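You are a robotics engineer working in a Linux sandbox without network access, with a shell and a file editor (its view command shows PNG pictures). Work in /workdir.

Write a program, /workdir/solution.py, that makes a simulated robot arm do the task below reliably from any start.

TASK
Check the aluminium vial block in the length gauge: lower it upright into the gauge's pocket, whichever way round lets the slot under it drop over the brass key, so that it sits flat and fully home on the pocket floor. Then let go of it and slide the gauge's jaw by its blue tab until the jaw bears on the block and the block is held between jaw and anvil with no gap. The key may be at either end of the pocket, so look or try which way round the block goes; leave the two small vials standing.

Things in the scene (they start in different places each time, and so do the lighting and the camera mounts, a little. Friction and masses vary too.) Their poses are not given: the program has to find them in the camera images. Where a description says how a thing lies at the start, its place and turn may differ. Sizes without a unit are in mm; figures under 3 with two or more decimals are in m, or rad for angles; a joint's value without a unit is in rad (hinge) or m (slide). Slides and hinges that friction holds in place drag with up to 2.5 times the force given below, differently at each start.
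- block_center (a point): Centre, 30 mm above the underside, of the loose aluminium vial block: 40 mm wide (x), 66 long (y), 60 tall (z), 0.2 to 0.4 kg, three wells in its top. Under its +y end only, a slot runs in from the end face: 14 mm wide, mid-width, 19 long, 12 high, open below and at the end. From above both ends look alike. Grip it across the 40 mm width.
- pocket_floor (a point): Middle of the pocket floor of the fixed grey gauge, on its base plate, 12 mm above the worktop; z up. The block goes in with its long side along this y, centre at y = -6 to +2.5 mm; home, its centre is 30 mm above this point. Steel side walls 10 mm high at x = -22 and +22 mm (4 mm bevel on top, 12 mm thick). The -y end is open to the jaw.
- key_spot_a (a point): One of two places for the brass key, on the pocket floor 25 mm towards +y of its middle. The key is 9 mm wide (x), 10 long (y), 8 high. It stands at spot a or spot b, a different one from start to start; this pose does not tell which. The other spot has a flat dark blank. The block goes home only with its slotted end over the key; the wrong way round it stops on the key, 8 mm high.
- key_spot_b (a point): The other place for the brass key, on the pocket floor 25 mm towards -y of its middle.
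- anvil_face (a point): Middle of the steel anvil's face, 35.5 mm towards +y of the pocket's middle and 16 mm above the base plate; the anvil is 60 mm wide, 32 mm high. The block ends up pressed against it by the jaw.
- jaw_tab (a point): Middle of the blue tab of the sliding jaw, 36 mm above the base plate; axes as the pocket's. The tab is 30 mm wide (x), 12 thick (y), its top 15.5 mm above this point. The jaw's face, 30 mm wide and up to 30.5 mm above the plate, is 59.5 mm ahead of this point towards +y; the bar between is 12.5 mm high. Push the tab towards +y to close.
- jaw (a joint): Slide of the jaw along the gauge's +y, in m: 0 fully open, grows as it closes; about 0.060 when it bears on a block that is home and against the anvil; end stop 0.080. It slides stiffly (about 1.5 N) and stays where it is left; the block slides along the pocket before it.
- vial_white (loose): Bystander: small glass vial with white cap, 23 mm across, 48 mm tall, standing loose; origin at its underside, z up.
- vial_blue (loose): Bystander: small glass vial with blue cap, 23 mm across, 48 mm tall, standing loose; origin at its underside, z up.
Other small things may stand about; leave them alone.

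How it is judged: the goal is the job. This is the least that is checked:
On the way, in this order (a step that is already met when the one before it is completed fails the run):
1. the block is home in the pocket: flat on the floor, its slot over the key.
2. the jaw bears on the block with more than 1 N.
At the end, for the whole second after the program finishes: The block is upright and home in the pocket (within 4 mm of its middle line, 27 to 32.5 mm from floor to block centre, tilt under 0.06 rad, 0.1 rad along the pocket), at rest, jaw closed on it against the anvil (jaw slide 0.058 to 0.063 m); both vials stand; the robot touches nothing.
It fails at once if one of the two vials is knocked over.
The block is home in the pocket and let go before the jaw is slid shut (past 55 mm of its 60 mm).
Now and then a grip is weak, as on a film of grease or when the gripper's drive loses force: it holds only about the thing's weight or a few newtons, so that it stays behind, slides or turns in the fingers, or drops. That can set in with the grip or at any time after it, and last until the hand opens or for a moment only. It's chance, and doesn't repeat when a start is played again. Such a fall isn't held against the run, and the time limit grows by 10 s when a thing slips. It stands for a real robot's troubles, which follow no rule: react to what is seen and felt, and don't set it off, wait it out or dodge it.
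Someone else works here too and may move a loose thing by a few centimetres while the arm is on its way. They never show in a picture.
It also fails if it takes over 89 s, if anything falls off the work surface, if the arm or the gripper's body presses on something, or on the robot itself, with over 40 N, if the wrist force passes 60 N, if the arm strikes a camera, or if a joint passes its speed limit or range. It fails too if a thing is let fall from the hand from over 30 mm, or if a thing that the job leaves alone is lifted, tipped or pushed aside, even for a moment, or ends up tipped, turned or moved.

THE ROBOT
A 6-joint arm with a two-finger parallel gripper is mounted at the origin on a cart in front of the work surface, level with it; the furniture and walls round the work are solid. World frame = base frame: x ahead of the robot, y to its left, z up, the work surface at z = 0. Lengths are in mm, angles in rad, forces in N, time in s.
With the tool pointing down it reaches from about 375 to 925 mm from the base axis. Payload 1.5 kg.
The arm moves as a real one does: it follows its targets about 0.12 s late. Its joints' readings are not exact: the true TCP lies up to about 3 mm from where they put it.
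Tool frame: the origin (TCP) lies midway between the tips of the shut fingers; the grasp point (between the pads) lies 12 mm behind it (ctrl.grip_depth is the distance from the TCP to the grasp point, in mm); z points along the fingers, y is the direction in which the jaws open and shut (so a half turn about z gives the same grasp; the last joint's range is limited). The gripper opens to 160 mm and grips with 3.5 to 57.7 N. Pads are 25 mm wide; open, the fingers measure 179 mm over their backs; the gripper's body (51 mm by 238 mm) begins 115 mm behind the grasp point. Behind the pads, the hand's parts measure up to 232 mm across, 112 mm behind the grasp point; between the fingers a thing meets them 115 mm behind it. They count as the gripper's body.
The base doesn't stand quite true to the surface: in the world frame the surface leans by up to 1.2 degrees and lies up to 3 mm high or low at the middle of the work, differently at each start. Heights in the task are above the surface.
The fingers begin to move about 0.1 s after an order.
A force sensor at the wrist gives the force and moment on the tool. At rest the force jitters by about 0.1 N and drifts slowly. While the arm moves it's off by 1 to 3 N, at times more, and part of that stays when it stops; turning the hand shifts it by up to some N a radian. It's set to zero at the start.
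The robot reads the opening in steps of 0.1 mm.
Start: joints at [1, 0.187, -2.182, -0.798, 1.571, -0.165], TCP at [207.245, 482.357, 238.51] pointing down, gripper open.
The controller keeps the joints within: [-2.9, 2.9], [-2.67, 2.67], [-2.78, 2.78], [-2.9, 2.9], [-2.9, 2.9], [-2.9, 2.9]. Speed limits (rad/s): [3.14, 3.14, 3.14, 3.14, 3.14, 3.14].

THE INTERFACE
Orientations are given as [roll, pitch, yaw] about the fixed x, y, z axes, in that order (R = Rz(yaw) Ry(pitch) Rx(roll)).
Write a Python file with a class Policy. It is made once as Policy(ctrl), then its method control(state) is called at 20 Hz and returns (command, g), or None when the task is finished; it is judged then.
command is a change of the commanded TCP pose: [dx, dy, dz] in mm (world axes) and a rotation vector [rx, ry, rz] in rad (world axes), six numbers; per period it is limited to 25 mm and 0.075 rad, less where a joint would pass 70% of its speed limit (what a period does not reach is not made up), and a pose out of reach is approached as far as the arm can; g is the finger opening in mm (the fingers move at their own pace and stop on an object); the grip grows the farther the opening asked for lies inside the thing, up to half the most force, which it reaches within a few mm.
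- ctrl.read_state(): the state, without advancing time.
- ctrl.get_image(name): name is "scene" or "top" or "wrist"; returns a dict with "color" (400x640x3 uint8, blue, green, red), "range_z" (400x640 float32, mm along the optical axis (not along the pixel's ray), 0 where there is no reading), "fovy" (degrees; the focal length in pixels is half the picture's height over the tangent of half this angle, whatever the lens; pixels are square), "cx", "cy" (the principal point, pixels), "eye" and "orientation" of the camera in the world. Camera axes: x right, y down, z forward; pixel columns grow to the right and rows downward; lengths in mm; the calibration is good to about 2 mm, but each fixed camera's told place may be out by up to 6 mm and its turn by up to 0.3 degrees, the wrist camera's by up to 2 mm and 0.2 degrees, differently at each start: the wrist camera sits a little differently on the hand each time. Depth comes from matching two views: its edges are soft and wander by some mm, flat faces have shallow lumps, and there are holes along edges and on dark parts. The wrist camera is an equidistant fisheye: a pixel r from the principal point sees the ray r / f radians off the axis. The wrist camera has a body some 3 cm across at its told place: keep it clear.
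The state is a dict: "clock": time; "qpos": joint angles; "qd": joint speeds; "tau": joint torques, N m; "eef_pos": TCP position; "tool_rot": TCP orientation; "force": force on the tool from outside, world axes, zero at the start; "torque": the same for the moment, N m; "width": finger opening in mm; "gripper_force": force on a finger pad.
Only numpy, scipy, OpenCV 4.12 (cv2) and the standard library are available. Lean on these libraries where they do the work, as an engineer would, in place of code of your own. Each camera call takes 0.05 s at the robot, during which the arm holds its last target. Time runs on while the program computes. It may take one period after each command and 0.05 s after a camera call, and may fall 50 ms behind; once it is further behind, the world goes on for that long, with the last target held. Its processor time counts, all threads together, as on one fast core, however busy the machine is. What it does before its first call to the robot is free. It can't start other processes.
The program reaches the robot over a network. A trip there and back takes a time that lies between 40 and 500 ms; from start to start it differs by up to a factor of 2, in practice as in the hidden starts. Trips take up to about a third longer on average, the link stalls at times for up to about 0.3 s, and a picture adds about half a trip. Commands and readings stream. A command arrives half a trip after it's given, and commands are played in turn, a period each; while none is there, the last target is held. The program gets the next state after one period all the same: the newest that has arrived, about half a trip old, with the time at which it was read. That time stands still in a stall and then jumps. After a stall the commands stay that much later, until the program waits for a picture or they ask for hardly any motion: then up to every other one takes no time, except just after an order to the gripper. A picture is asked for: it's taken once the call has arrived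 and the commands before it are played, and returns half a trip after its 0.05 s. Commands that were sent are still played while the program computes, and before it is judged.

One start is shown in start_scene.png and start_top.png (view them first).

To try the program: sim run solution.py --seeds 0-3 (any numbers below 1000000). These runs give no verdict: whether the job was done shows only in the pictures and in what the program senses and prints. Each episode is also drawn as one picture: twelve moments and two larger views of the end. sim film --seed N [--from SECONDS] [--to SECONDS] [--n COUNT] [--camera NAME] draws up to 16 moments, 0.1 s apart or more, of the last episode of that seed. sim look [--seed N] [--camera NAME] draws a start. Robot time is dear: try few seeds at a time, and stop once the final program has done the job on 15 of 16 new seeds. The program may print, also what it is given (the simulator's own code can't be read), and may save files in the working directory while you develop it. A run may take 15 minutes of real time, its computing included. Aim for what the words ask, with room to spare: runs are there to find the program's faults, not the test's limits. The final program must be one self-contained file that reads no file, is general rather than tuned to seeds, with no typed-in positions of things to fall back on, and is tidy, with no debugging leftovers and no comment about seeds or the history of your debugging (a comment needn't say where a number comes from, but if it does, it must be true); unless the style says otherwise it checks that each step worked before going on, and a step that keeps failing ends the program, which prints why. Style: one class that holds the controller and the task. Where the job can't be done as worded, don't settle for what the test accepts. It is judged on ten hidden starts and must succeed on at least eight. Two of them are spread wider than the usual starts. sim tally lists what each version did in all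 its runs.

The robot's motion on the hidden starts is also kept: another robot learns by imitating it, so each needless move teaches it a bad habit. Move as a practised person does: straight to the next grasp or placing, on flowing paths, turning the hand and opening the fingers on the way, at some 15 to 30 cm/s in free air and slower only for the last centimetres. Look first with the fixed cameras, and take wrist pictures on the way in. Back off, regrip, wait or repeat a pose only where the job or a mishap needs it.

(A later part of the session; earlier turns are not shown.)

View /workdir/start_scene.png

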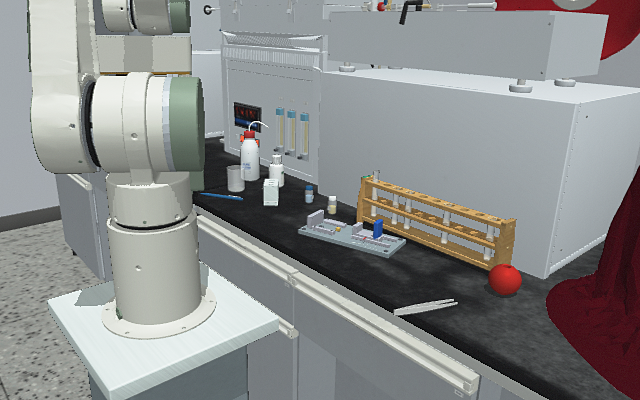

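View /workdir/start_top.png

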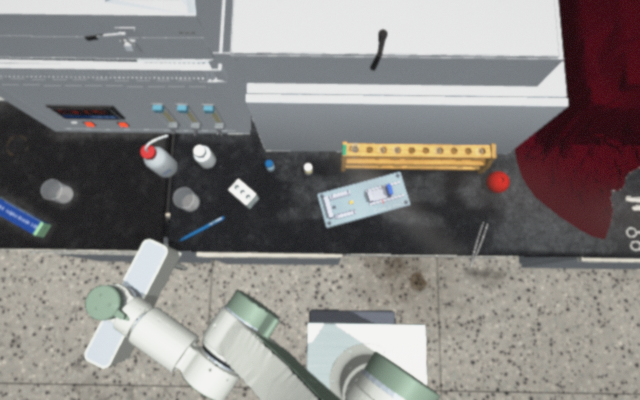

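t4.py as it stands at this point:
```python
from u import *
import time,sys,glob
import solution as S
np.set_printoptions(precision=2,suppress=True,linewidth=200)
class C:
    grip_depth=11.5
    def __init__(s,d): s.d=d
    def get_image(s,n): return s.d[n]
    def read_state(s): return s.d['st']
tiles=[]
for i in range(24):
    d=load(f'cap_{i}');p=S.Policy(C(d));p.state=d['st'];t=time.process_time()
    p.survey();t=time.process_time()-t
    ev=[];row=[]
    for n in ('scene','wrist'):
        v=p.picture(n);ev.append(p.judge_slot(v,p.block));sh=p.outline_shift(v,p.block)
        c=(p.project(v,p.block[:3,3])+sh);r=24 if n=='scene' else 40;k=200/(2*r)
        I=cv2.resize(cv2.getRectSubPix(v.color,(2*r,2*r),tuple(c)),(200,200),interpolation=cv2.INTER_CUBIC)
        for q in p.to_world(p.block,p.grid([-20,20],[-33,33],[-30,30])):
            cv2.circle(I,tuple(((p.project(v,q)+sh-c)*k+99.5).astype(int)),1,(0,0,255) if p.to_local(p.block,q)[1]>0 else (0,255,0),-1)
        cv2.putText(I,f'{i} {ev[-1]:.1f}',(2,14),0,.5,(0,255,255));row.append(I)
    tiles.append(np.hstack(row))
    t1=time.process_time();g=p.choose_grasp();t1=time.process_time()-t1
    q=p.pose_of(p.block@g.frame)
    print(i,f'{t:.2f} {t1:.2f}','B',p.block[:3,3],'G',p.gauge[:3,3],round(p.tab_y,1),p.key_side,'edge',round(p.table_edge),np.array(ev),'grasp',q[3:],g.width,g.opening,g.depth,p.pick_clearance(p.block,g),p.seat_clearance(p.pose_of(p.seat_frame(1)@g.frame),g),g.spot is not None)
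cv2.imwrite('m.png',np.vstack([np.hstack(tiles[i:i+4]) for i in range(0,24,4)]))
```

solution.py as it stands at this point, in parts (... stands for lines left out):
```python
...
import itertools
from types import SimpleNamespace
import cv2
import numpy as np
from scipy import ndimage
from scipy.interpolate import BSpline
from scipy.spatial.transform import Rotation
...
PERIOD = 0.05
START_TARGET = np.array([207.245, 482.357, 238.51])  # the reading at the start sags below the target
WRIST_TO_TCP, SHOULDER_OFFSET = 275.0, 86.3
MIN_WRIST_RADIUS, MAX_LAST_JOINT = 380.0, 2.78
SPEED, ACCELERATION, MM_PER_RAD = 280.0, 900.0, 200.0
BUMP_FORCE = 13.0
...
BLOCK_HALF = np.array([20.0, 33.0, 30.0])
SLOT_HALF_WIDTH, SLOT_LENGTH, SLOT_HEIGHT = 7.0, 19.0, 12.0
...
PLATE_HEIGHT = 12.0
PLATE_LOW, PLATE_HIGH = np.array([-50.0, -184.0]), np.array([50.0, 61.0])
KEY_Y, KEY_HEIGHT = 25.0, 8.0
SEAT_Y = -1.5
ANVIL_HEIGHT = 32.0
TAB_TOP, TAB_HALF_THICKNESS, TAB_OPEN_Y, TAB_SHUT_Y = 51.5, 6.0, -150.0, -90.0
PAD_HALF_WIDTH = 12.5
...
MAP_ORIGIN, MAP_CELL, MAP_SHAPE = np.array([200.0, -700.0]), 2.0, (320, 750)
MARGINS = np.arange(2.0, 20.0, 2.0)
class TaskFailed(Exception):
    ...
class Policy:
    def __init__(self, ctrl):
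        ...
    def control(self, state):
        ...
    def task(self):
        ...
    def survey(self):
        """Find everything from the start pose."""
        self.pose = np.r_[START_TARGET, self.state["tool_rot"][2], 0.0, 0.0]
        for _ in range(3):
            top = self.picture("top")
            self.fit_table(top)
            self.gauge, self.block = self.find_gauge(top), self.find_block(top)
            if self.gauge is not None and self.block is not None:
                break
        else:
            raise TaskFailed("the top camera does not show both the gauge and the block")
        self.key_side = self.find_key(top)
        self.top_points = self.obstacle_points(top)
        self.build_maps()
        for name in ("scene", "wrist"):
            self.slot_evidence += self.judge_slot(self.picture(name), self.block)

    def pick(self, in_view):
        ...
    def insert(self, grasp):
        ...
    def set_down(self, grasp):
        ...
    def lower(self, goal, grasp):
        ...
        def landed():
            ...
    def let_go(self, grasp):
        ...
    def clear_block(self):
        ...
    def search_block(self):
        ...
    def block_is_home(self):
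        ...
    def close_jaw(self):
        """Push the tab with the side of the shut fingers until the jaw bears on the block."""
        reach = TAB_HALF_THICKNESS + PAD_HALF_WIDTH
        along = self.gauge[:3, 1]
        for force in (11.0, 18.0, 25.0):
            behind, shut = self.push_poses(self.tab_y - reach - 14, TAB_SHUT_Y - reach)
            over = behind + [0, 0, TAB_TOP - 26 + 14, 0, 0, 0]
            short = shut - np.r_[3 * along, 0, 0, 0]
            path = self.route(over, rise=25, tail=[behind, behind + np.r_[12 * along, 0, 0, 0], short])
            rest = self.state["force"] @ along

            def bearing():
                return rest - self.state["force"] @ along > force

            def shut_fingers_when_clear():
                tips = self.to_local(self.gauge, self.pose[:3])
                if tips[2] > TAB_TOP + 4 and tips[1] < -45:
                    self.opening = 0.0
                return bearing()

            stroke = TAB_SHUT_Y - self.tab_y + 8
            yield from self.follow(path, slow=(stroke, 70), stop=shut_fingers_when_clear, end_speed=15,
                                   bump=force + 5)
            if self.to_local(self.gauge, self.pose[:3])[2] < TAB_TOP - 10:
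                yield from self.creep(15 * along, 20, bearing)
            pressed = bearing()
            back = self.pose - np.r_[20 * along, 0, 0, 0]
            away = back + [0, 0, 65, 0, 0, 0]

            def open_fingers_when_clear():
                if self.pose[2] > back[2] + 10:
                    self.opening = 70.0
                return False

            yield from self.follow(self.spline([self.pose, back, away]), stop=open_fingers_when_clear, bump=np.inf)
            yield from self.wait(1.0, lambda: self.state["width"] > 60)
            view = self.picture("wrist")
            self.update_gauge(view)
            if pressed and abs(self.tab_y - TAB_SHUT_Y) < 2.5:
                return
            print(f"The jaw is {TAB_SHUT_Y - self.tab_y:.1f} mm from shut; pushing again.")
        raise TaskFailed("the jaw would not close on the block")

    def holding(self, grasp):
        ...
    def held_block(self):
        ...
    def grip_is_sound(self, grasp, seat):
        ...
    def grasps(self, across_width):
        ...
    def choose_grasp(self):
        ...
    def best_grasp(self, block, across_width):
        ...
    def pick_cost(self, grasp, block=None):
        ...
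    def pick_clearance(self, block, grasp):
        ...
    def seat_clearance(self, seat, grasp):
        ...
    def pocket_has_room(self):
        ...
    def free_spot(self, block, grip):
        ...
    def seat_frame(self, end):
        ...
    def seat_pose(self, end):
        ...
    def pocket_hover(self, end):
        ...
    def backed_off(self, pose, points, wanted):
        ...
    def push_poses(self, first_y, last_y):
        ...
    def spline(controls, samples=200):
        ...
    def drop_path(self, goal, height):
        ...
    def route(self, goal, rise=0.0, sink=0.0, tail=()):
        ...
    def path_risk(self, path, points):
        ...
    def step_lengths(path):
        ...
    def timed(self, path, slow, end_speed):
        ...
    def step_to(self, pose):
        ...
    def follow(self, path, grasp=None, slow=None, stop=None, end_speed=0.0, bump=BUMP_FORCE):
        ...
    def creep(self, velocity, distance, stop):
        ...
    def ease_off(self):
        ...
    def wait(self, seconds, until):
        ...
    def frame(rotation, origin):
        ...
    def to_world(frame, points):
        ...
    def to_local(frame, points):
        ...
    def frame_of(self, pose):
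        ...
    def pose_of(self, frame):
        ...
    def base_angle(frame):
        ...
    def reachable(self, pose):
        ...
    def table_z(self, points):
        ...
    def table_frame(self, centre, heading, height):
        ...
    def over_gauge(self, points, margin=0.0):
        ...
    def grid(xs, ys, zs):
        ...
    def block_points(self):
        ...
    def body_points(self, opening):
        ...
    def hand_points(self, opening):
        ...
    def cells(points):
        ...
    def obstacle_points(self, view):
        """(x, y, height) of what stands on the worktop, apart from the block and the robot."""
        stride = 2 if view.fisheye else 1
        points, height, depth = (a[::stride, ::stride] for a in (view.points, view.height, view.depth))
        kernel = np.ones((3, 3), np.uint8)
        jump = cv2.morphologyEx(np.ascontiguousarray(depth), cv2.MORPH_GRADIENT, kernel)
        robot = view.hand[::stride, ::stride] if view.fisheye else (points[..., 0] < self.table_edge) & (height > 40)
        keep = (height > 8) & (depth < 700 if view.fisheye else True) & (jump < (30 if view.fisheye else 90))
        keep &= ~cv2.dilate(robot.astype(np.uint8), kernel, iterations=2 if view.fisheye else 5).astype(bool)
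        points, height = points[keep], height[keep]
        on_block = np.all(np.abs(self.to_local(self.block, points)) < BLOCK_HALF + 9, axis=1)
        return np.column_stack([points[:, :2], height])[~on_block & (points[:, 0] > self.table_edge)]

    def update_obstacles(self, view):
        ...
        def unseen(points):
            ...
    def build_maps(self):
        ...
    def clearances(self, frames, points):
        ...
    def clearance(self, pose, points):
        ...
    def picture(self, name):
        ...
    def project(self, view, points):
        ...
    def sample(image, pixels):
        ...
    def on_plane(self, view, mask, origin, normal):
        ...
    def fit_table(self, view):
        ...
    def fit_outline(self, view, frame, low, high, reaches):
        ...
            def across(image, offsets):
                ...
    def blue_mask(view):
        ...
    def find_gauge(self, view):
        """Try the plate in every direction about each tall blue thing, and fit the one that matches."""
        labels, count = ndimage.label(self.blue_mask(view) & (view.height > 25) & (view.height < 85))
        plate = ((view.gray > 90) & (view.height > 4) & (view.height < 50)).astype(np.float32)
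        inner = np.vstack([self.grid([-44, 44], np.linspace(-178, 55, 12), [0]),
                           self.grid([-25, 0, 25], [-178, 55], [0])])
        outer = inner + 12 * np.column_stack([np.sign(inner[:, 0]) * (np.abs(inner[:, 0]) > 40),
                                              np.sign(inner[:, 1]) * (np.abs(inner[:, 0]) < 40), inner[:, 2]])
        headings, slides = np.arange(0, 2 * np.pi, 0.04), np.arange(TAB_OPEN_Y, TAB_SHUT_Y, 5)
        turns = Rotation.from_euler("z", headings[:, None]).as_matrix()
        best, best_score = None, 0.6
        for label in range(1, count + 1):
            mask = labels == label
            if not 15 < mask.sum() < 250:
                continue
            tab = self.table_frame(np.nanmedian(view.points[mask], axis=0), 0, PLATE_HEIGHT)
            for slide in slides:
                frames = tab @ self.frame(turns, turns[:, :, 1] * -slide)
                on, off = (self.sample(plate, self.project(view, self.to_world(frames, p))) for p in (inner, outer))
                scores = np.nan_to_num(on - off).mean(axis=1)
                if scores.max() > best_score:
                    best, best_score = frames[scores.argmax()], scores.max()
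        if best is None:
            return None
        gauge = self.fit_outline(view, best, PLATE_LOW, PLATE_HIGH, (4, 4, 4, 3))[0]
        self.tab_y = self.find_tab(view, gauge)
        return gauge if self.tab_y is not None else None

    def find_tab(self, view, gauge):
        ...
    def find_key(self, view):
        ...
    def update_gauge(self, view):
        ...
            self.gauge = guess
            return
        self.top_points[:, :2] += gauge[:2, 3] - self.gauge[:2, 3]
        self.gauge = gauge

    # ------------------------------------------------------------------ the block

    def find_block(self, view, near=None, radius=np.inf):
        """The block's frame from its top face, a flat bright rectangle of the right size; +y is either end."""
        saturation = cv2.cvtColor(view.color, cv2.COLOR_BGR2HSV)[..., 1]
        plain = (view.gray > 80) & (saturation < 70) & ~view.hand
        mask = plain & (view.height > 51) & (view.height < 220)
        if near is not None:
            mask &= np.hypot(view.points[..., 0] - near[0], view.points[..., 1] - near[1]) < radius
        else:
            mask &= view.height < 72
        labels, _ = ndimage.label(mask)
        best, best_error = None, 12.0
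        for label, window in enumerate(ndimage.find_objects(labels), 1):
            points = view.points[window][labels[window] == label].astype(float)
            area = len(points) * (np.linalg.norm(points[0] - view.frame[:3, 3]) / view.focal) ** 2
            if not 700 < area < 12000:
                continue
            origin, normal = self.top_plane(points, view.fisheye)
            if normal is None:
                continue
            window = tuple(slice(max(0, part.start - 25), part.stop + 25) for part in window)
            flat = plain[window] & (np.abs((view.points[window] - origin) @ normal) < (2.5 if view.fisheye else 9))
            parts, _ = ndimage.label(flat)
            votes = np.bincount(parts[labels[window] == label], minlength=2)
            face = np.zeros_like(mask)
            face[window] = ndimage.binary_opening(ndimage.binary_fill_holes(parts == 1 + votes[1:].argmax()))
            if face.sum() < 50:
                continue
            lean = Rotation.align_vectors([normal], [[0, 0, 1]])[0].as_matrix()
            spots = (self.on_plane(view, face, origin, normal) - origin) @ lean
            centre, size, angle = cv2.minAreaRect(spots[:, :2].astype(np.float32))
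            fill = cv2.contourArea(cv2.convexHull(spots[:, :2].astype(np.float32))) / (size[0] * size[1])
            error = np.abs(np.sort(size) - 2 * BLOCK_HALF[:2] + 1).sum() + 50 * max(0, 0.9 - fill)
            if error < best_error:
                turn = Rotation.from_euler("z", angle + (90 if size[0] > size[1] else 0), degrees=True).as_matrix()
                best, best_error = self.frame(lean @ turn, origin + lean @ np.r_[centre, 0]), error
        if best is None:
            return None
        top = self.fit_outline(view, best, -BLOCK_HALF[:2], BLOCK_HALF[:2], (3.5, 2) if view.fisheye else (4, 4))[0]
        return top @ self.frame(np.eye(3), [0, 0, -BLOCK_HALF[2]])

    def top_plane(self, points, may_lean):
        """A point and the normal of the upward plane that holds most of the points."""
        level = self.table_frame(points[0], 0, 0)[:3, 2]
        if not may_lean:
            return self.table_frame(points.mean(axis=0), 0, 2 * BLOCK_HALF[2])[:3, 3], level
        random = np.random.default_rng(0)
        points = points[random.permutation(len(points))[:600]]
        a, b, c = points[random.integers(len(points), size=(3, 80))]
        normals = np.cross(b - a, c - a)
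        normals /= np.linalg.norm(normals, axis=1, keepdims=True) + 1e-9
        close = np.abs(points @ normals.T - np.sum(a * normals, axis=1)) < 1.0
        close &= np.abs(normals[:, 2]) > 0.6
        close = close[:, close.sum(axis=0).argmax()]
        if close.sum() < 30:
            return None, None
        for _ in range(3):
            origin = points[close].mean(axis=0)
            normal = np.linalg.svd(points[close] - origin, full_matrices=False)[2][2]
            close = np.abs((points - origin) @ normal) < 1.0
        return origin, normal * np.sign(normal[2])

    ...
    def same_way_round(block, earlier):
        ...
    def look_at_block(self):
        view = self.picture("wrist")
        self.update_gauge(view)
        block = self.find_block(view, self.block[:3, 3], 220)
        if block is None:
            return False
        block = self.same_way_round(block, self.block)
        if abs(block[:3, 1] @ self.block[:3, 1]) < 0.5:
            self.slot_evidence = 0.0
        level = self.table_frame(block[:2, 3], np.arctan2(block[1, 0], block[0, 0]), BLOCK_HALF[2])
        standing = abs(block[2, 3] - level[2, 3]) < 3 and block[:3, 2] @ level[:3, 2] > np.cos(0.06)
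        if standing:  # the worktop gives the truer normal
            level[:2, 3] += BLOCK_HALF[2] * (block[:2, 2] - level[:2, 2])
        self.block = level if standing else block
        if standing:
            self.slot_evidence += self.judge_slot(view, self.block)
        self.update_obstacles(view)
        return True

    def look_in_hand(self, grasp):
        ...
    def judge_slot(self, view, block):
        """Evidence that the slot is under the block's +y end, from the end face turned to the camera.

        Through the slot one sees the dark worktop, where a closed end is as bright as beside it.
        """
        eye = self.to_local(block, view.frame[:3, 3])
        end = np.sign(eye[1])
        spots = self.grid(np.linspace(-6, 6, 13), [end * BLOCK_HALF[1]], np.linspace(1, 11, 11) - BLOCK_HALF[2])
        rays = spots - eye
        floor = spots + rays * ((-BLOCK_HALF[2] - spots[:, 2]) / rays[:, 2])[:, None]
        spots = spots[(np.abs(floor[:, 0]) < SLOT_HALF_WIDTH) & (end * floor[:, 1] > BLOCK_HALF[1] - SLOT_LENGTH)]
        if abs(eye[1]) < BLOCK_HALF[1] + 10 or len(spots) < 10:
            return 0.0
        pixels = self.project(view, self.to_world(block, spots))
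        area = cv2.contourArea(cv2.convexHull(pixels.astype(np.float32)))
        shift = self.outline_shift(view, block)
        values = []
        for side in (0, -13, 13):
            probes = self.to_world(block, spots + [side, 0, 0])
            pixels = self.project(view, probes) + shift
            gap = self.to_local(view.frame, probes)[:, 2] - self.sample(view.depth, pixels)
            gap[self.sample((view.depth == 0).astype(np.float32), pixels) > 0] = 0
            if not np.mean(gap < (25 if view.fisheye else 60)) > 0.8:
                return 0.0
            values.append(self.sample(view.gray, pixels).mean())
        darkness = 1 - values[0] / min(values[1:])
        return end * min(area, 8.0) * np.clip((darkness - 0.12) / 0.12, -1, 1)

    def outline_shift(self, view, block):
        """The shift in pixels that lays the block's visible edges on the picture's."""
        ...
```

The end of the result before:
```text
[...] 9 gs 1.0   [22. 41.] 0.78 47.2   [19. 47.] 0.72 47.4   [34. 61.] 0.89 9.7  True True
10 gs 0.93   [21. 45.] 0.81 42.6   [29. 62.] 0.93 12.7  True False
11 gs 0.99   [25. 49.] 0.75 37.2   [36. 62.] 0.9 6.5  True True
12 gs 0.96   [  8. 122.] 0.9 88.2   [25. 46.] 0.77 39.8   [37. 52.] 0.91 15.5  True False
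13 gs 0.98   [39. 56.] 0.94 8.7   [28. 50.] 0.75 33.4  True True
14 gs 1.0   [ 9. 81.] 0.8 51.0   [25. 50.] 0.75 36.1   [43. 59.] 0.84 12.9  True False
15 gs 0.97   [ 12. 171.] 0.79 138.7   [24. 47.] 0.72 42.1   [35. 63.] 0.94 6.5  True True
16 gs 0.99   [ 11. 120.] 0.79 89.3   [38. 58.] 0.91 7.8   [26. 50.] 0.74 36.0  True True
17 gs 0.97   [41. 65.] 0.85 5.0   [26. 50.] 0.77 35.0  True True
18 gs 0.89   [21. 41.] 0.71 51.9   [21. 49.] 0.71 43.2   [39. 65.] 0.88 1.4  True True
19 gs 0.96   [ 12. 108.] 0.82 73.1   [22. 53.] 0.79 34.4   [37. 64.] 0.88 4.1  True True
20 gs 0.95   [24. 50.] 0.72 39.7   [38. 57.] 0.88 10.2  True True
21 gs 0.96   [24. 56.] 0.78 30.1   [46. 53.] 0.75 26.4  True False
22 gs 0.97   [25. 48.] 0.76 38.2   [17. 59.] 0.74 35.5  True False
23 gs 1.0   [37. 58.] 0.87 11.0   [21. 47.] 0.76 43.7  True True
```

```bash
cd /workdir; python3 - <<'E'
s=open('solution.py').read()
a=s.index("    def find_block(self, view, near");b=s.index("        random = np.random.default_rng(0)")
s=s[:a]+'''    def find_block_from_top(self, view):
        """Try the block's top face on everything about as high as it; +y is either end."""
        height, brightness = np.nan_to_num(view.height, nan=2 * BLOCK_HALF[2]), np.log(view.gray + 20)
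        level = (np.abs(height - 2 * BLOCK_HALF[2]) < 10) & (view.gray > 80)
        labels, count = ndimage.label(level & (view.points[..., 0] > self.table_edge))
        level = level.astype(np.float32)
        inner, outer = (np.vstack([self.grid([-20 - m, 20 + m], np.linspace(-28, 28, 6), [0]),
                                   self.grid([-14, 0, 14], [-33 - m, 33 + m], [0])]) for m in (-4, 4))
        turns = Rotation.from_euler("z", np.arange(0, np.pi, 0.1)[:, None]).as_matrix()
        shifts = self.grid(np.arange(-12, 13, 3), np.arange(-12, 13, 3), [0])
        trials = self.frame(np.repeat(turns, len(shifts), axis=0), np.tile(shifts, (len(turns), 1)))
        best, best_score = None, 0.55
        for label in np.flatnonzero(np.bincount(labels.ravel())[1:] > 110) + 1:
            points = view.points[labels == label]
            if np.ptp(points[:, :2], axis=0).max() > 140:
                continue
            frames = self.table_frame(np.median(points, axis=0), 0, 2 * BLOCK_HALF[2]) @ trials
            inside, outside = (self.project(view, self.to_world(frames, p)) for p in (inner, outer))
            contrast = np.minimum(self.sample(brightness, inside) - self.sample(brightness, outside), 1.0)
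            scores = np.nan_to_num(contrast.mean(axis=1) + self.sample(level, inside).mean(axis=1)) / 2
            print(round(scores.max(),2),end=' ')
            if scores.max() > best_score:
                best, best_score = frames[scores.argmax()], scores.max()
        return None if best is None else self.fit_block_top(view, best, (4, 4))

    def fit_block_top(self, view, top, reaches):
        top = self.fit_outline(view, top, -BLOCK_HALF[:2], BLOCK_HALF[:2], reaches)[0]
        return top @ self.frame(np.eye(3), [0, 0, -BLOCK_HALF[2]])

    def find_block(self, view, near, radius):
        """The block in a wrist picture: a flat, bright rectangle of the size of its top, which may lean."""
        saturation = cv2.cvtColor(view.color, cv2.COLOR_BGR2HSV)[..., 1]
        plain = (view.gray > 70) & (saturation < 70) & ~view.hand
        mask = plain & (view.height > 51) & (view.height < 260)
        mask &= np.hypot(view.points[..., 0] - near[0], view.points[..., 1] - near[1]) < radius
        labels, _ = ndimage.label(mask)
        best, best_error = None, 12.0
        for label, window in enumerate(ndimage.find_objects(labels), 1):
            points = view.points[window][labels[window] == label].astype(float)
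            area = len(points) * (np.linalg.norm(points[0] - view.frame[:3, 3]) / view.focal) ** 2
            if not 700 < area < 12000:
                continue
            origin, normal = self.top_plane(points)
            if normal is None:
                continue
            window = tuple(slice(max(0, part.start - 25), part.stop + 25) for part in window)
            parts, _ = ndimage.label(plain[window] & (np.abs((view.points[window] - origin) @ normal) < 3))
            votes = np.bincount(parts[labels[window] == label], minlength=2)
            face = np.zeros_like(mask)
            face[window] = ndimage.binary_opening(ndimage.binary_fill_holes(parts == 1 + votes[1:].argmax()))
            if face.sum() < 50:
                continue
            lean = Rotation.align_vectors([normal], [[0, 0, 1]])[0].as_matrix()
            spots = ((self.on_plane(view, face, origin, normal) - origin) @ lean)[:, :2].astype(np.float32)
            centre, size, angle = cv2.minAreaRect(spots)
            fill = cv2.contourArea(cv2.convexHull(spots)) / (size[0] * size[1])
            error = np.abs(np.sort(size) - 2 * BLOCK_HALF[:2] + 1).sum() + 50 * max(0, 0.9 - fill)
            if error < best_error:
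                turn = Rotation.from_euler("z", angle + (90 if size[0] > size[1] else 0), degrees=True).as_matrix()
                best, best_error = self.frame(lean @ turn, origin + lean @ np.r_[centre, 0]), error
        return None if best is None else self.fit_block_top(view, best, (3.5, 2))

    @staticmethod
    def top_plane(points):
        """A point and the normal of the upward plane that holds most of the points."""
'''+s[b:]
s=s.replace("self.find_gauge(top), self.find_block(top)","self.find_gauge(top), self.find_block_from_top(top)").replace("labels, count = ndimage.label(level &","labels, _ = ndimage.label(level &")
open('solution.py','w').write(s)
E
python3 t4.py; sed -i '/print(round(scores/d' solution.py
```

View /workdir/m.png

```text
0.18 0.78 0 0.22 0.02 B [480.71 305.34  34.4 ] G [489.61 -86.98  11.87] -140.0 -1 edge 350 [-6.66 -6.61] grasp [1.24 0.01 0.  ] 40.0 76.0 24.0 18.0 18.0 False
0.2 0.33 0.72 1 0.15 0.02 B [389.1  283.48  29.24] G [453.9  101.3   10.02] -132.2 -1 edge 341 [1.95 0.  ] grasp [0.04 0.   0.01] 40.0 76.0 24.0 14.0 18.0 False
0.72 2 0.12 0.02 B [419.95 351.77  26.48] G [470.06  19.18   8.82] -134.8 -1 edge 346 [1.26 8.  ] grasp [-0.05  0.   -0.02] 40.0 76.0 24.0 18.0 18.0 False
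0.21 0.63 3 0.13 0.01 B [522.91 343.7   34.97] G [469.19  35.14  11.53] -128.2 -1 edge 349 [4.54 6.53] grasp [ 0.48  0.02 -0.01] 40.0 76.0 34.0 18.0 18.0 False
0.25 0.34 0.73 4 0.13 0.01 B [379.31 319.5   29.21] G [429.77 -68.     4.69] -128.0 1 edge 345 [-5.98 -8.  ] grasp [1.43 0.02 0.  ] 40.0 76.0 24.0 18.0 18.0 False
0.27 0.69 5 0.23 0.05 B [500.41 272.81  25.88] G [480.55  91.27   8.62] -137.0 -1 edge 338 [-1.05 -8.  ] grasp [ 2.07 -0.    0.01] 40.0 76.0 24.0 14.0 18.0 False
0.26 0.69 6 0.13 0.01 B [455.83 287.79  39.6 ] G [467.7   47.55  21.21] -135.0 1 edge 346 [5.06 0.71] grasp [0.41 0.   0.01] 40.0 76.0 34.0 18.0 18.0 False
0.22 0.36 0.72 7 0.14 0.01 B [397.21 154.01  27.65] G [451.81 -34.57   7.51] -137.5 -1 edge 348 [-8.  0.] grasp [ 0.66  0.02 -0.02] 40.0 76.0 34.0 14.0 18.0 False
0.62 0.21 8 0.13 0.09 B [565.43 255.63  28.48] G [489.22 -30.47  13.49] -127.2 1 edge 353 [-1.81 -8.  ] grasp [ 0.17  0.03 -0.24] 66.0 102.0 23.0 10.0 18.0 True
0.22 0.67 9 0.11 0.01 B [393.42 208.41  30.16] G [442.13  95.13  11.85] -143.8 1 edge 344 [-5.77  0.  ] grasp [ 0.54 -0.    0.01] 40.0 76.0 34.0 12.0 18.0 False
0.66 10 0.19 0.04 B [416.08 142.14  24.77] G [422.01 -19.47   8.03] -138.0 1 edge 339 [2.45 0.  ] grasp [-0.08 -0.01 -0.  ] 40.0 76.0 34.0 18.0 18.0 False
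0.23 0.33 0.65 11 0.17 0.01 B [481.22 331.69  28.91] G [460.67  87.55  12.31] -126.2 -1 edge 344 [-1.93 -8.  ] grasp [ 0.11 -0.01 -0.02] 40.0 76.0 34.0 12.0 18.0 False
0.21 0.63 12 0.12 0.02 B [424.76 226.18  32.43] G [503.57 -84.1    9.84] -140.0 -1 edge 345 [-1.15  0.  ] grasp [2.09 0.01 0.01] 40.0 76.0 24.0 18.0 6.0 False
0.19 0.65 0.29 13 0.13 0.05 B [513.88 320.99  35.08] G [436.23 -86.82  15.67] -126.0 -1 edge 348 [0.63 8.  ] grasp [-0.97  0.01  0.01] 40.0 76.0 24.0 6.0 18.0 False
0.19 0.7 14 0.21 0.12 B [439.   326.8   27.18] G [433.82 -40.09  12.03] -146.0 1 edge 346 [ 0. -8.] grasp [-0.6  -0.01 -0.01] 40.0 76.0 34.0 4.0 18.0 False
0.71 15 0.13 0.02 B [434.51 180.9   29.  ] G [456.48 -31.73   7.08] -129.5 1 edge 345 [-0.69  0.  ] grasp [-0.4   0.02  0.  ] 40.0 76.0 34.0 18.0 18.0 False
0.68 0.27 16 0.15 0.02 B [533.57 350.08  33.46] G [412.38 -71.46   8.28] -129.8 1 edge 341 [0.86 8.  ] grasp [ 2.05  0.02 -0.  ] 40.0 76.0 24.0 14.0 18.0 False
0.26 0.71 0.3 17 0.16 0.03 B [514.02 393.14  31.65] G [483.2  -32.62  18.91] -139.0 -1 edge 342 [-0.89  0.  ] grasp [-0.12 -0.01 -0.  ] 40.0 76.0 24.0 12.0 18.0 False
0.77 18 0.12 0.02 B [466.32 419.84  24.7 ] G [500.49 -71.29   4.74] -146.0 1 edge 348 [-5.69 -3.3 ] grasp [ 1.33  0.25 -0.08] 40.0 76.0 24.0 12.0 -1.0 False
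0.72 19 0.12 0.02 B [477.28 346.22  32.26] G [465.48  40.77  10.31] -136.2 1 edge 352 [-3.86 -8.  ] grasp [ 1.54  0.01 -0.01] 40.0 76.0 24.0 14.0 18.0 False
0.73 20 0.22 0.06 B [455.89 290.11  37.02] G [462.27 -50.22  20.99] -138.0 1 edge 351 [-0.33 -8.  ] grasp [-0.46 -0.01  0.01] 40.0 76.0 34.0 18.0 18.0 False
0.2 0.37 0.62 21 0.16 0.02 B [392.53 151.86  35.32] G [462.75 -82.78  22.16] -134.5 1 edge 345 [2.16 4.92] grasp [-0.03 -0.02 -0.01] 40.0 76.0 34.0 16.0 18.0 False
0.19 0.19 0.19 
Traceback (most recent call last):
  File "/workdir/t4.py", line 13, in <module>
    p.survey();t=time.process_time()-t
    ~~~~~~~~^^
  File "/workdir/solution.py", line 110, in survey
    raise TaskFailed("the top camera does not show both the gauge and the block")
solution.TaskFailed: the top camera does not show both the gauge and the block
```

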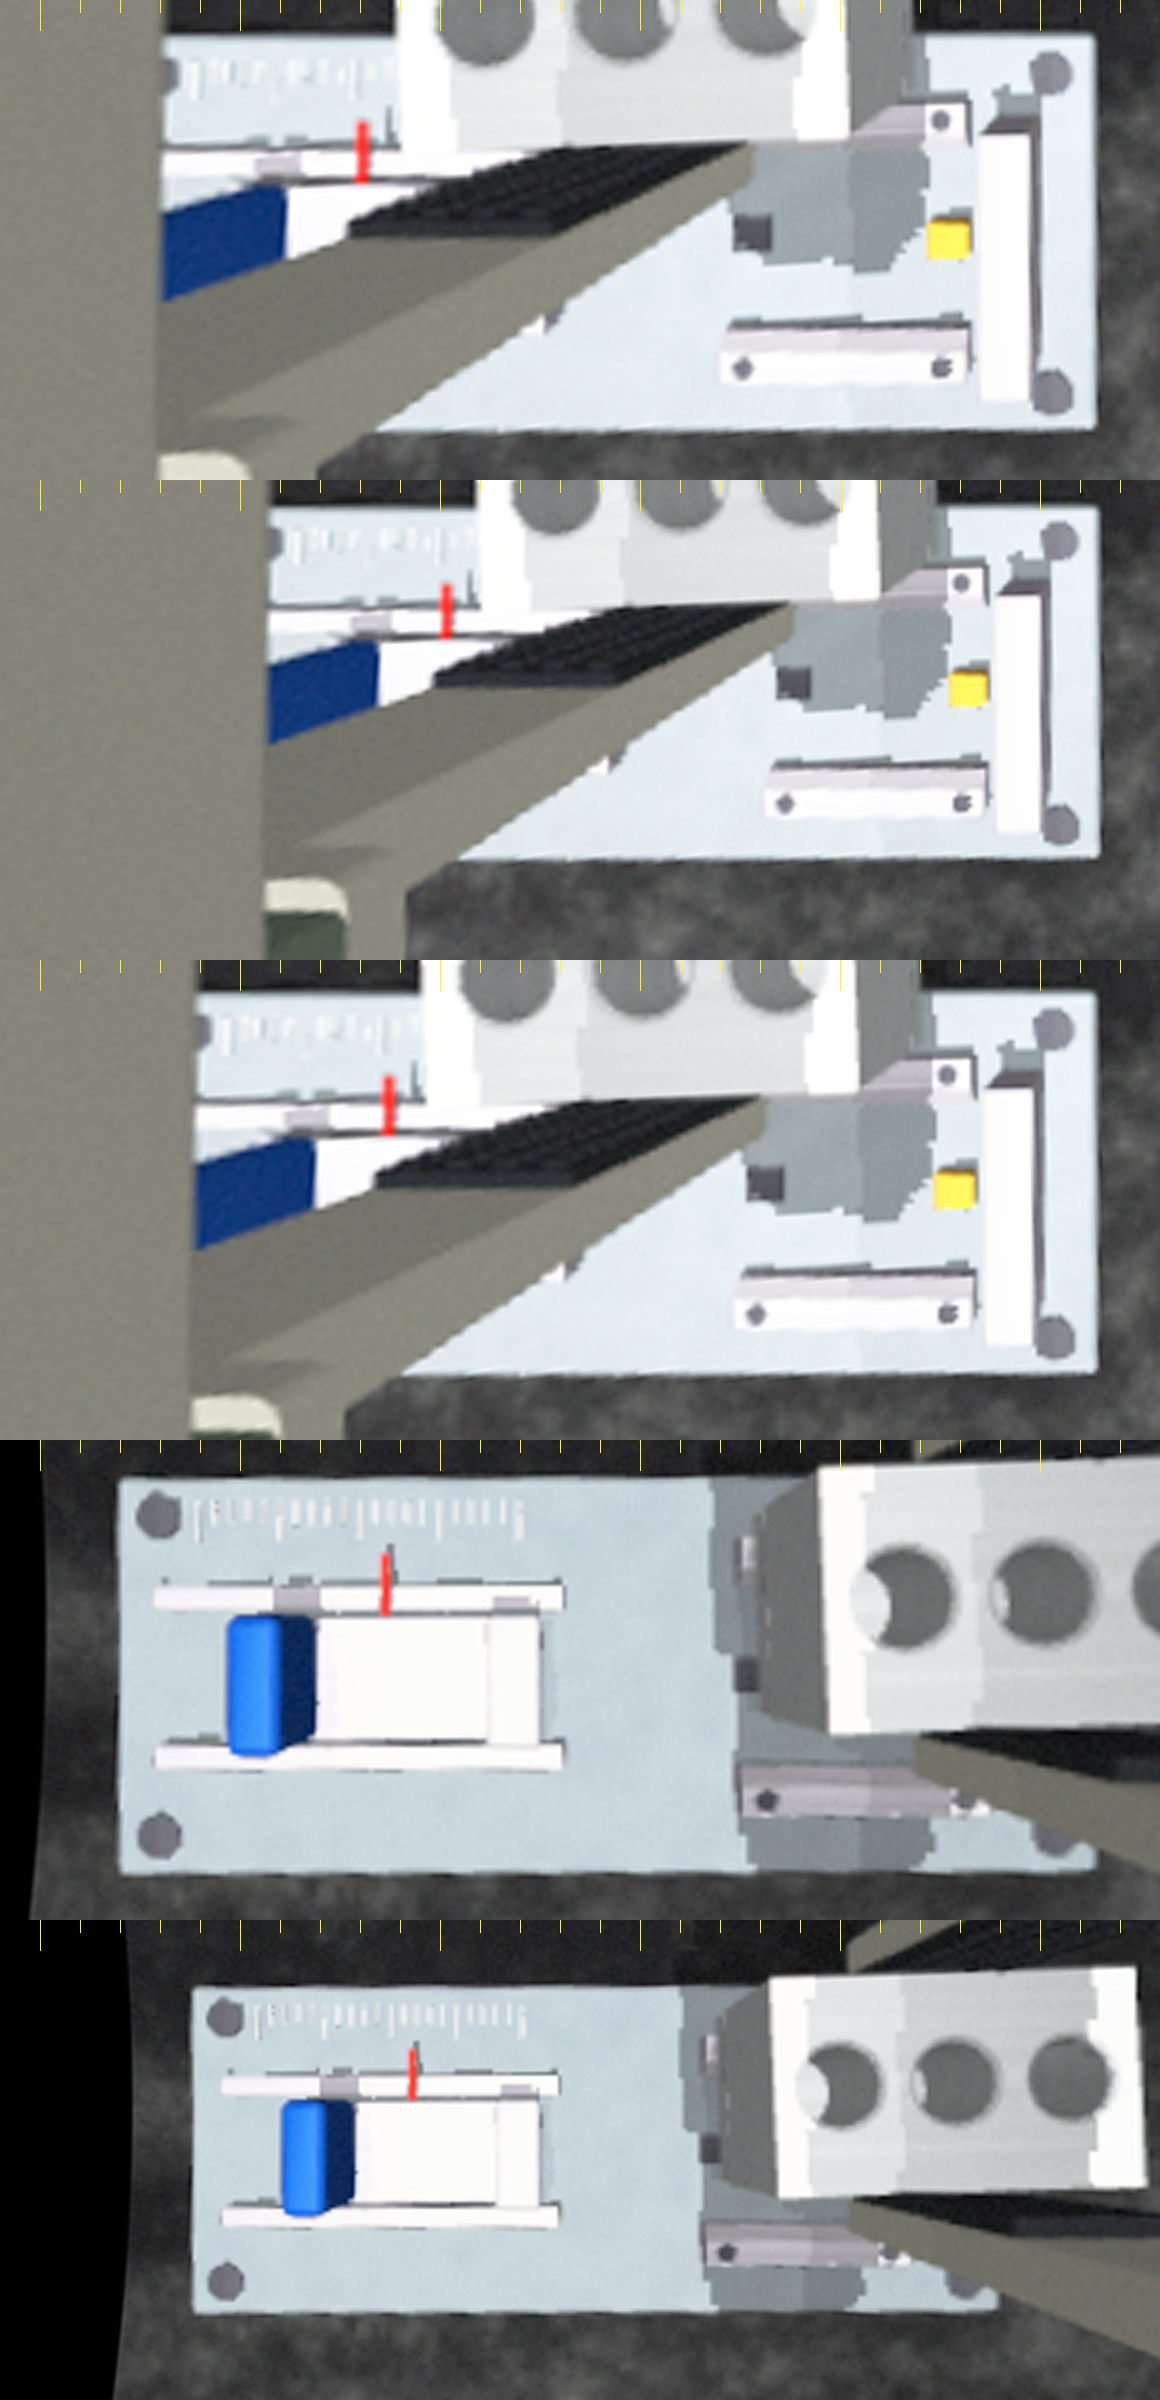

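```bash
cd /workdir; python3 - <<'E'
s=open('solution.py').read()
s=s.replace("""        level = (np.abs(height - 2 * BLOCK_HALF[2]) < 10) & (view.gray > 80)
        labels, _ = ndimage.label(level & (view.points[..., 0] > self.table_edge))
""","""        level = (height > 45) & (height < 72)
        labels, _ = ndimage.label(level & (view.gray > 70) & (view.points[..., 0] > self.table_edge), np.ones((3, 3)))
""").replace("[1:] > 110)","[1:] > 80)").replace("best, best_score = None, 0.55","best, best_score = None, 0.52")
s=s.replace("< BLOCK_HALF + 9, axis=1)","< BLOCK_HALF + (9 if view.fisheye else 16), axis=1)")
open('solution.py','w').write(s)
open('sdbg.py','w').write(s.replace("            if scores.max() > best_score:\n                best, best_score = frames[scores.argmax()], scores.max()\n        return None","            print(round(scores.max(),2),end=' ')\n            if scores.max() > best_score:\n                best, best_score = frames[scores.argmax()], scores.max()\n        return None"))
E
sed -i 's/import solution as S/import sdbg as S/' t4.py; rm m.png; python3 t4.py
```

```text
0.21 0.5 0.32 0.28 0.38 0.25 0.8 0 0.27 0.01 B [481.49 302.07  34.36] G [489.61 -86.98  11.87] -140.0 -1 edge 350 [-6.67 -6.74] grasp [1.25 0.01 0.  ] 40.0 76.0 34.0 18.0 18.0 False
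0.27 0.19 0.48 0.31 0.36 0.32 0.38 0.79 1 0.17 0.01 B [385.66 282.6   29.29] G [453.9  101.3   10.02] -132.2 -1 edge 341 [2.4 0. ] grasp [0.14 0.   0.01] 40.0 76.0 34.0 18.0 18.0 False
0.23 0.44 0.31 0.29 0.22 0.29 0.37 0.77 2 0.18 0.01 B [418.55 351.92  26.45] G [470.06  19.18   8.82] -134.8 -1 edge 346 [1.27 8.  ] grasp [-0.05  0.   -0.02] 40.0 76.0 34.0 18.0 18.0 False
0.23 0.47 0.35 0.32 0.72 0.29 0.28 0.37 3 0.18 0.01 B [522.31 343.89  34.97] G [469.19  35.14  11.53] -128.2 -1 edge 349 [4.93 5.47] grasp [ 0.53  0.02 -0.01] 40.0 76.0 34.0 18.0 18.0 False
0.27 0.48 0.32 0.31 0.31 0.38 0.83 4 0.18 0.01 B [379.1  316.37  29.16] G [429.77 -68.     4.69] -128.0 1 edge 345 [-6.01 -8.  ] grasp [1.43 0.02 0.  ] 40.0 76.0 34.0 18.0 18.0 False
0.24 0.45 0.34 0.32 0.8 0.26 0.33 0.37 5 0.29 0.05 B [500.3  273.13  25.88] G [480.55  91.27   8.62] -137.0 -1 edge 338 [-1.09 -8.  ] grasp [ 2.06 -0.    0.01] 40.0 76.0 34.0 16.0 18.0 False
0.18 0.43 0.32 0.35 0.32 0.33 0.83 6 0.18 0.01 B [454.81 287.62  39.61] G [467.7   47.55  21.21] -135.0 1 edge 346 [5.22 2.32] grasp [0.42 0.   0.01] 40.0 76.0 34.0 18.0 18.0 False
0.24 0.28 0.48 0.27 0.31 0.47 0.82 7 0.18 0.01 B [396.33 152.2   27.6 ] G [451.81 -34.57   7.51] -137.5 -1 edge 348 [-8.  0.] grasp [ 0.51  0.02 -0.02] 40.0 76.0 34.0 18.0 18.0 False
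0.23 0.28 0.45 0.29 0.74 0.35 0.29 0.27 8 0.18 0.06 B [565.2  255.96  28.48] G [489.22 -30.47  13.49] -127.2 1 edge 353 [-1.68 -7.62] grasp [ 1.79 -0.5  -0.1 ] 40.0 76.0 34.0 6.0 18.0 False
0.28 0.22 0.32 0.28 0.5 0.33 0.76 9 0.15 0.01 B [392.56 209.01  30.16] G [442.13  95.13  11.85] -143.8 1 edge 344 [-5.79  0.  ] grasp [ 0.53 -0.    0.01] 40.0 76.0 34.0 12.0 18.0 False
0.24 0.28 0.45 0.28 0.34 0.37 0.71 10 0.25 0.04 B [416.11 142.21  24.77] G [422.01 -19.47   8.03] -138.0 1 edge 339 [2.45 0.  ] grasp [-0.08 -0.01 -0.  ] 40.0 76.0 34.0 18.0 18.0 False
0.25 0.48 0.28 0.25 0.39 0.42 0.76 11 0.20 0.01 B [480.24 329.9   28.9 ] G [460.67  87.55  12.31] -126.2 -1 edge 344 [-1.66 -8.  ] grasp [ 0.02 -0.01 -0.02] 40.0 76.0 34.0 18.0 18.0 False
0.25 0.47 0.29 0.33 0.34 0.35 0.73 12 0.21 0.02 B [424.7  226.57  32.43] G [503.57 -84.1    9.84] -140.0 -1 edge 345 [-1.2  0. ] grasp [2.08 0.01 0.01] 40.0 76.0 34.0 18.0 6.0 False
0.45 0.3 0.33 0.77 0.26 0.37 13 0.15 0.02 B [513.5  321.8   35.09] G [436.23 -86.82  15.67] -126.0 -1 edge 348 [0.64 8.  ] grasp [-0.97  0.01  0.01] 40.0 76.0 24.0 18.0 18.0 False
0.25 0.21 0.32 0.51 0.32 0.27 0.37 0.38 0.75 14 0.26 0.05 B [439.12 326.69  27.18] G [433.82 -40.09  12.03] -146.0 1 edge 346 [ 0. -8.] grasp [-0.59 -0.01 -0.01] 40.0 76.0 24.0 18.0 18.0 False
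0.46 0.27 0.31 0.26 0.36 0.27 0.78 15 0.21 0.02 B [434.3  181.12  29.  ] G [456.48 -31.73   7.08] -129.5 1 edge 345 [-0.53  0.  ] grasp [-0.46  0.02  0.  ] 40.0 76.0 34.0 18.0 18.0 False
0.3 0.4 0.32 0.77 0.33 0.27 16 0.17 0.01 B [533.25 349.9   33.46] G [412.38 -71.46   8.28] -129.8 1 edge 341 [0.84 8.  ] grasp [ 2.07  0.02 -0.  ] 40.0 76.0 34.0 12.0 18.0 False
0.33 0.33 0.83 0.35 0.41 0.45 17 0.16 0.01 B [513.1  393.14  31.65] G [483.2  -32.62  18.91] -139.0 -1 edge 342 [-1.  0.] grasp [-0.1  -0.01 -0.  ] 40.0 76.0 34.0 18.0 18.0 False
0.24 0.21 0.47 0.33 0.45 0.26 0.3 0.82 18 0.18 0.02 B [466.72 420.29  24.72] G [500.49 -71.29   4.74] -146.0 1 edge 348 [-5.69 -3.25] grasp [ 1.33  0.25 -0.08] 40.0 76.0 34.0 18.0 -1.0 False
0.35 0.47 0.29 0.32 0.79 19 0.15 0.01 B [477.28 344.77  32.24] G [465.48  40.77  10.31] -136.2 1 edge 352 [-4.29 -8.  ] grasp [ 1.51  0.01 -0.01] 40.0 76.0 34.0 18.0 18.0 False
0.24 0.28 0.44 0.35 0.32 0.22 0.8 20 0.27 0.04 B [455.28 290.87  37.03] G [462.27 -50.22  20.99] -138.0 1 edge 351 [-0.37 -8.  ] grasp [-0.44 -0.01  0.01] 40.0 76.0 34.0 18.0 18.0 False
0.28 0.56 0.34 0.31 0.32 0.39 0.38 0.76 21 0.19 0.01 B [394.53 152.06  35.35] G [462.75 -82.78  22.16] -134.5 1 edge 345 [2.17 4.94] grasp [-0.03 -0.02 -0.01] 40.0 76.0 34.0 14.0 18.0 False
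0.52 0.33 0.32 0.33 0.4 0.8 22 0.26 0.05 B [423.87 140.14  28.27] G [473.   -59.46  11.06] -140.2 1 edge 344 [-1.29  0.  ] grasp [-0.15 -0.    0.  ] 40.0 76.0 34.0 18.0 18.0 False
0.28 0.19 0.32 0.73 0.46 0.32 0.33 0.28 23 0.19 0.10 B [562.04 276.37  32.17] G [452.41  44.6   15.64] -148.5 -1 edge 345 [6.43 1.1 ] grasp [ 2.61 -0.01 -0.01] 66.0 102.0 23.0 18.0 18.0 True
```

View /workdir/m.png

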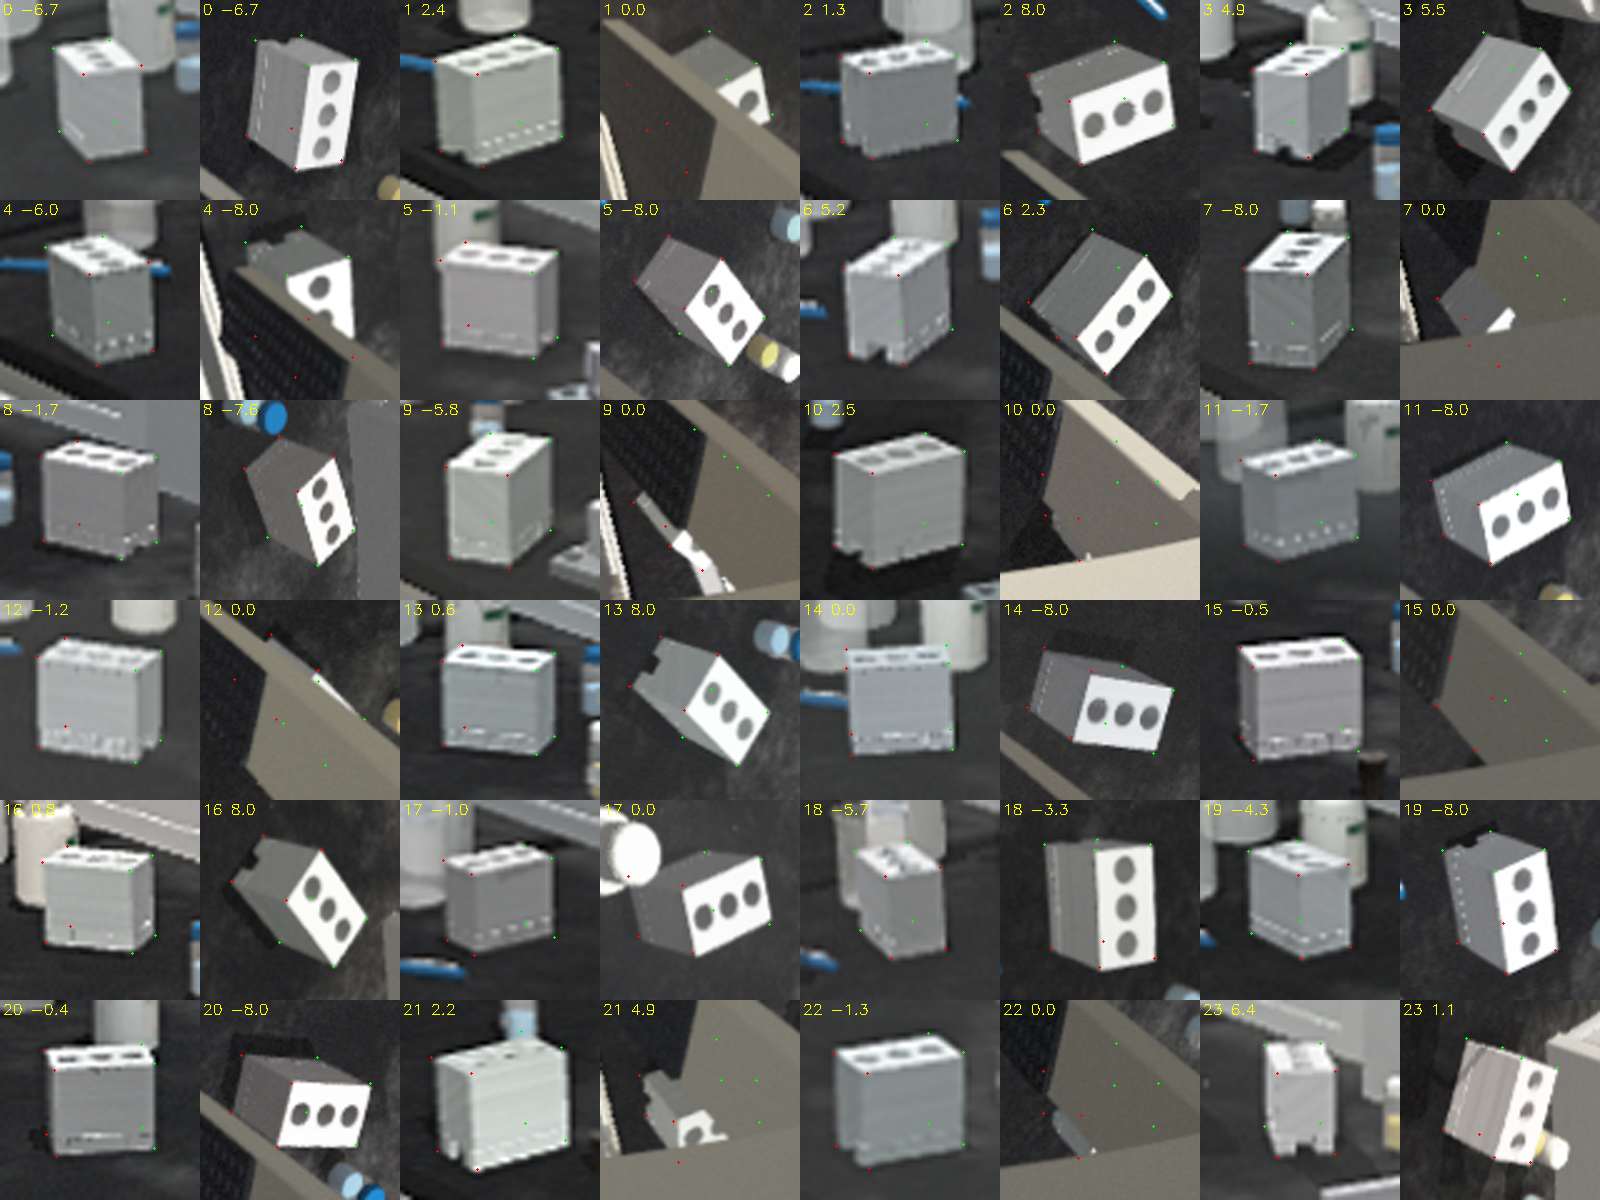

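```bash
cd /workdir; python3 - <<'E'
s=open('solution.py').read()
s=s.replace("best, best_score = None, 0.52","best, best_score = None, 0.6")
s=s.replace("""        darkness = 1 - values[0] / min(values[1:])
        return end * min(area, 8.0) * np.clip((darkness - 0.12) / 0.12, -1, 1)
""","""        darkness = 1 - values[0] / min(values[1:])
        verdict = np.clip((darkness - 0.12) / 0.12, -1, 1)
        weight = area if verdict > 0 else area - 1.5  # a slot that shows on a pixel or so is easily missed
        return end * verdict * np.clip(weight, 0, 8)
""")
s=s.replace("""        if abs(eye[1]) < BLOCK_HALF[1] + 10 or len(spots) < 10:
            return 0.0
""","""        corners = self.to_world(block, self.grid([-1, 0, 1], [-1, 0, 1], [-1, 1]) * BLOCK_HALF)
        in_sight = self.sample(view.hand.astype(np.float32), self.project(view, corners)) < 0.5
        if abs(eye[1]) < BLOCK_HALF[1] + 10 or len(spots) < 10 or in_sight.mean() < 0.5:
            return 0.0
""")
open('solution.py','w').write(s)
E
cat > wrap.txt <<'E'

import pickle, glob, time
np.set_printoptions(precision=2, suppress=True, linewidth=200)
Base = Policy
class Policy(Base):
    def __init__(s, ctrl):
        s.log=[]; s.ims=[]
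        class C:
            grip_depth=ctrl.grip_depth
            def read_state(_): return ctrl.read_state()
            def get_image(_,n):
                im=ctrl.get_image(n); s.ims.append(dict(name=n,im=im,st=ctrl.read_state(),gauge=s.gauge,block=s.block,grip=s.grip,table=s.table,opening=s.opening,pose=s.pose)); return im
        Base.__init__(s, C())
        s.id=len(glob.glob('/workdir/data/run_*'))
    def P(s,*a): print('%.1f'%s.state['clock'],*a)
    def control(s, st):
        t=time.process_time()
        try: r=Base.control(s,st)
        except Exception:
            import traceback; print(traceback.format_exc()); r=None
        s.log.append((st,s.pose.copy(),s.opening,time.process_time()-t))
        if r is None:
            print('run',s.id,'compute',[round(l[3],2) for l in s.log if l[3]>.04])
            pickle.dump(dict(log=s.log,ims=s.ims),open('/workdir/data/run_%d.pkl'%s.id,'wb'))
        return r
    def judge_slot(s,v,b):
        e=Base.judge_slot(s,v,b); print('   slot %.1f'%e,end=''); return e
    def choose_grasp(s):
        g=Base.choose_grasp(s); s.P('grasp',s.pose_of(s.block@g.frame),g.width,g.opening,g.depth,g.spot is not None,'room',s.pick_clearance(s.block,g)); return g
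    def look_at_block(s):
        b,g=s.block,s.gauge; r=Base.look_at_block(s); L=np.linalg.inv(s.gauge)@s.block
        s.P('look',r,'dB',s.block[:3,3]-b[:3,3],'dG',s.gauge[:3,3]-g[:3,3],'in gauge',L[:3,3],'yaw %.3f tilt %.3f'%(np.arcsin(L[0,1]),np.arccos(min(1,L[2,2])))); return r
    def look_in_hand(s,gr):
        b,g=s.grip,s.gauge; r=Base.look_in_hand(s,gr); s.P('inhand',r,'dgrip',s.grip[:3,3]-b[:3,3],'rot %.3f'%Rotation.from_matrix(s.grip[:3,:3]@b[:3,:3].T).magnitude(),'dG',s.gauge[:3,3]-g[:3,3],'ev %.1f'%s.slot_evidence); return r
    def lower(s,*a):
        n=len(s.log); h=yield from Base.lower(s,*a); F=np.array([l[0]['force'] for l in s.log[n:]]); s.P('lowered %.1f'%h,'dF',np.abs(F-F[0]).max(0)); return h
    def find_tab(s,*a):
        r=Base.find_tab(s,*a); print('   tab',r); return r
E
python3 - <<'E'
s=open('/workdir/solution.py').read()
s=s.replace("""            self.update_gauge(view)
            if pressed and""","""            self.update_gauge(view)
            self.tab_y = self.find_tab(view, self.gauge)
            if self.tab_y is None:
                raise TaskFailed("the jaw's tab is not to be seen")
            if pressed and""")
open('/workdir/solution.py','w').write(s)
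E
cat solution.py wrap.txt > dev.py; sim run dev.py --seeds 6-7
```

```text
seed 6: ran (16.82 s, 0.32 s of it while the program computed)
  peaks (forces smoothed over 0.04 s; joint_speed as a share of its limit): {'wrist_N': 33.64, 'joint_speed': 0.29}
  printed:
       tab -135.0
       slot 5.2   slot 2.90.8 grasp [454.75 287.63  35.61   0.42   0.     0.01] 40.0 76.0 34.0 False room 18.0
       slot 8.02.9 look True dB [-1.4   2.62 -5.51] dG [-0.17  4.34 -7.01] in gauge [-31.13 236.89  18.  ] yaw -1.058 tilt 0.000
    2.9 grasp [453.33 290.27  30.1    0.44   0.01   0.02] 40.0 76.0 34.0 False room 18.0
    The block slipped out of the fingers.
       slot 8.05.5 look True dB [  4.65  41.38 -50.17] dG [ 0.13 -0.37  0.21] in gauge [-21.49 218.53  18.  ] yaw -1.221 tilt 0.000
    The block is not home yet; taking it again.
    5.5 grasp [461.67 270.89  30.17   0.28   0.01   0.02] 40.0 76.0 34.0 False room 18.0
    9.3 inhand True dgrip [-0.53  0.23  0.51] rot 0.000 dG [-0.56  0.36  0.9 ] ev 24.1
    10.5 lowered -0.2 dF [1.16 1.53 4.9 ]
    11.2 look True dB [ 1.67 -0.39 -0.07] dG [0.  0.  0.1] in gauge [ 1.67 -1.77 29.7 ] yaw 0.011 tilt 0.003
       tab -89.75
    Done: the block is home and the jaw bears on it.
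    run 0 compute [0.39, 0.12, 0.11, 0.07, 0.12]
seed 7: ran (14.49 s, 0.26 s of it while the program computed)
  peaks (forces smoothed over 0.04 s; joint_speed as a share of its limit): {'wrist_N': 25.5, 'joint_speed': 0.33}
  printed:
       tab -137.5
       slot -6.9   slot 0.00.8 grasp [396.39 152.26  23.6    0.51   0.02  -0.02] 40.0 76.0 34.0 False room 18.0
       slot -8.03.1 look True dB [-3.74  2.36  2.83] dG [-3.55  2.21  1.98] in gauge [-84.37 176.16  18.  ] yaw -0.841 tilt 0.000
    3.1 grasp [392.61 154.63  26.43   0.57   0.02  -0.01] 40.0 76.0 34.0 False room 18.0
    6.9 inhand True dgrip [-0.72 -0.79  0.18] rot 0.000 dG [0.   0.   0.41] ev -14.9
    8.1 lowered 0.2 dF [3.05 1.1  9.35]
    8.8 look True dB [ 1.74 -0.43 -0.08] dG [0.   0.   0.17] in gauge [ 2.84 -1.82 29.89] yaw 0.002 tilt 0.003
       tab -90.5
    Done: the block is home and the jaw bears on it.
    run 0 compute [0.4, 0.13, 0.08, 0.1]
seed 6 drawn, picture: /workdir/pics/film_27_6.png
seed 7 drawn, picture: /workdir/pics/film_27_7.png
2 run
```

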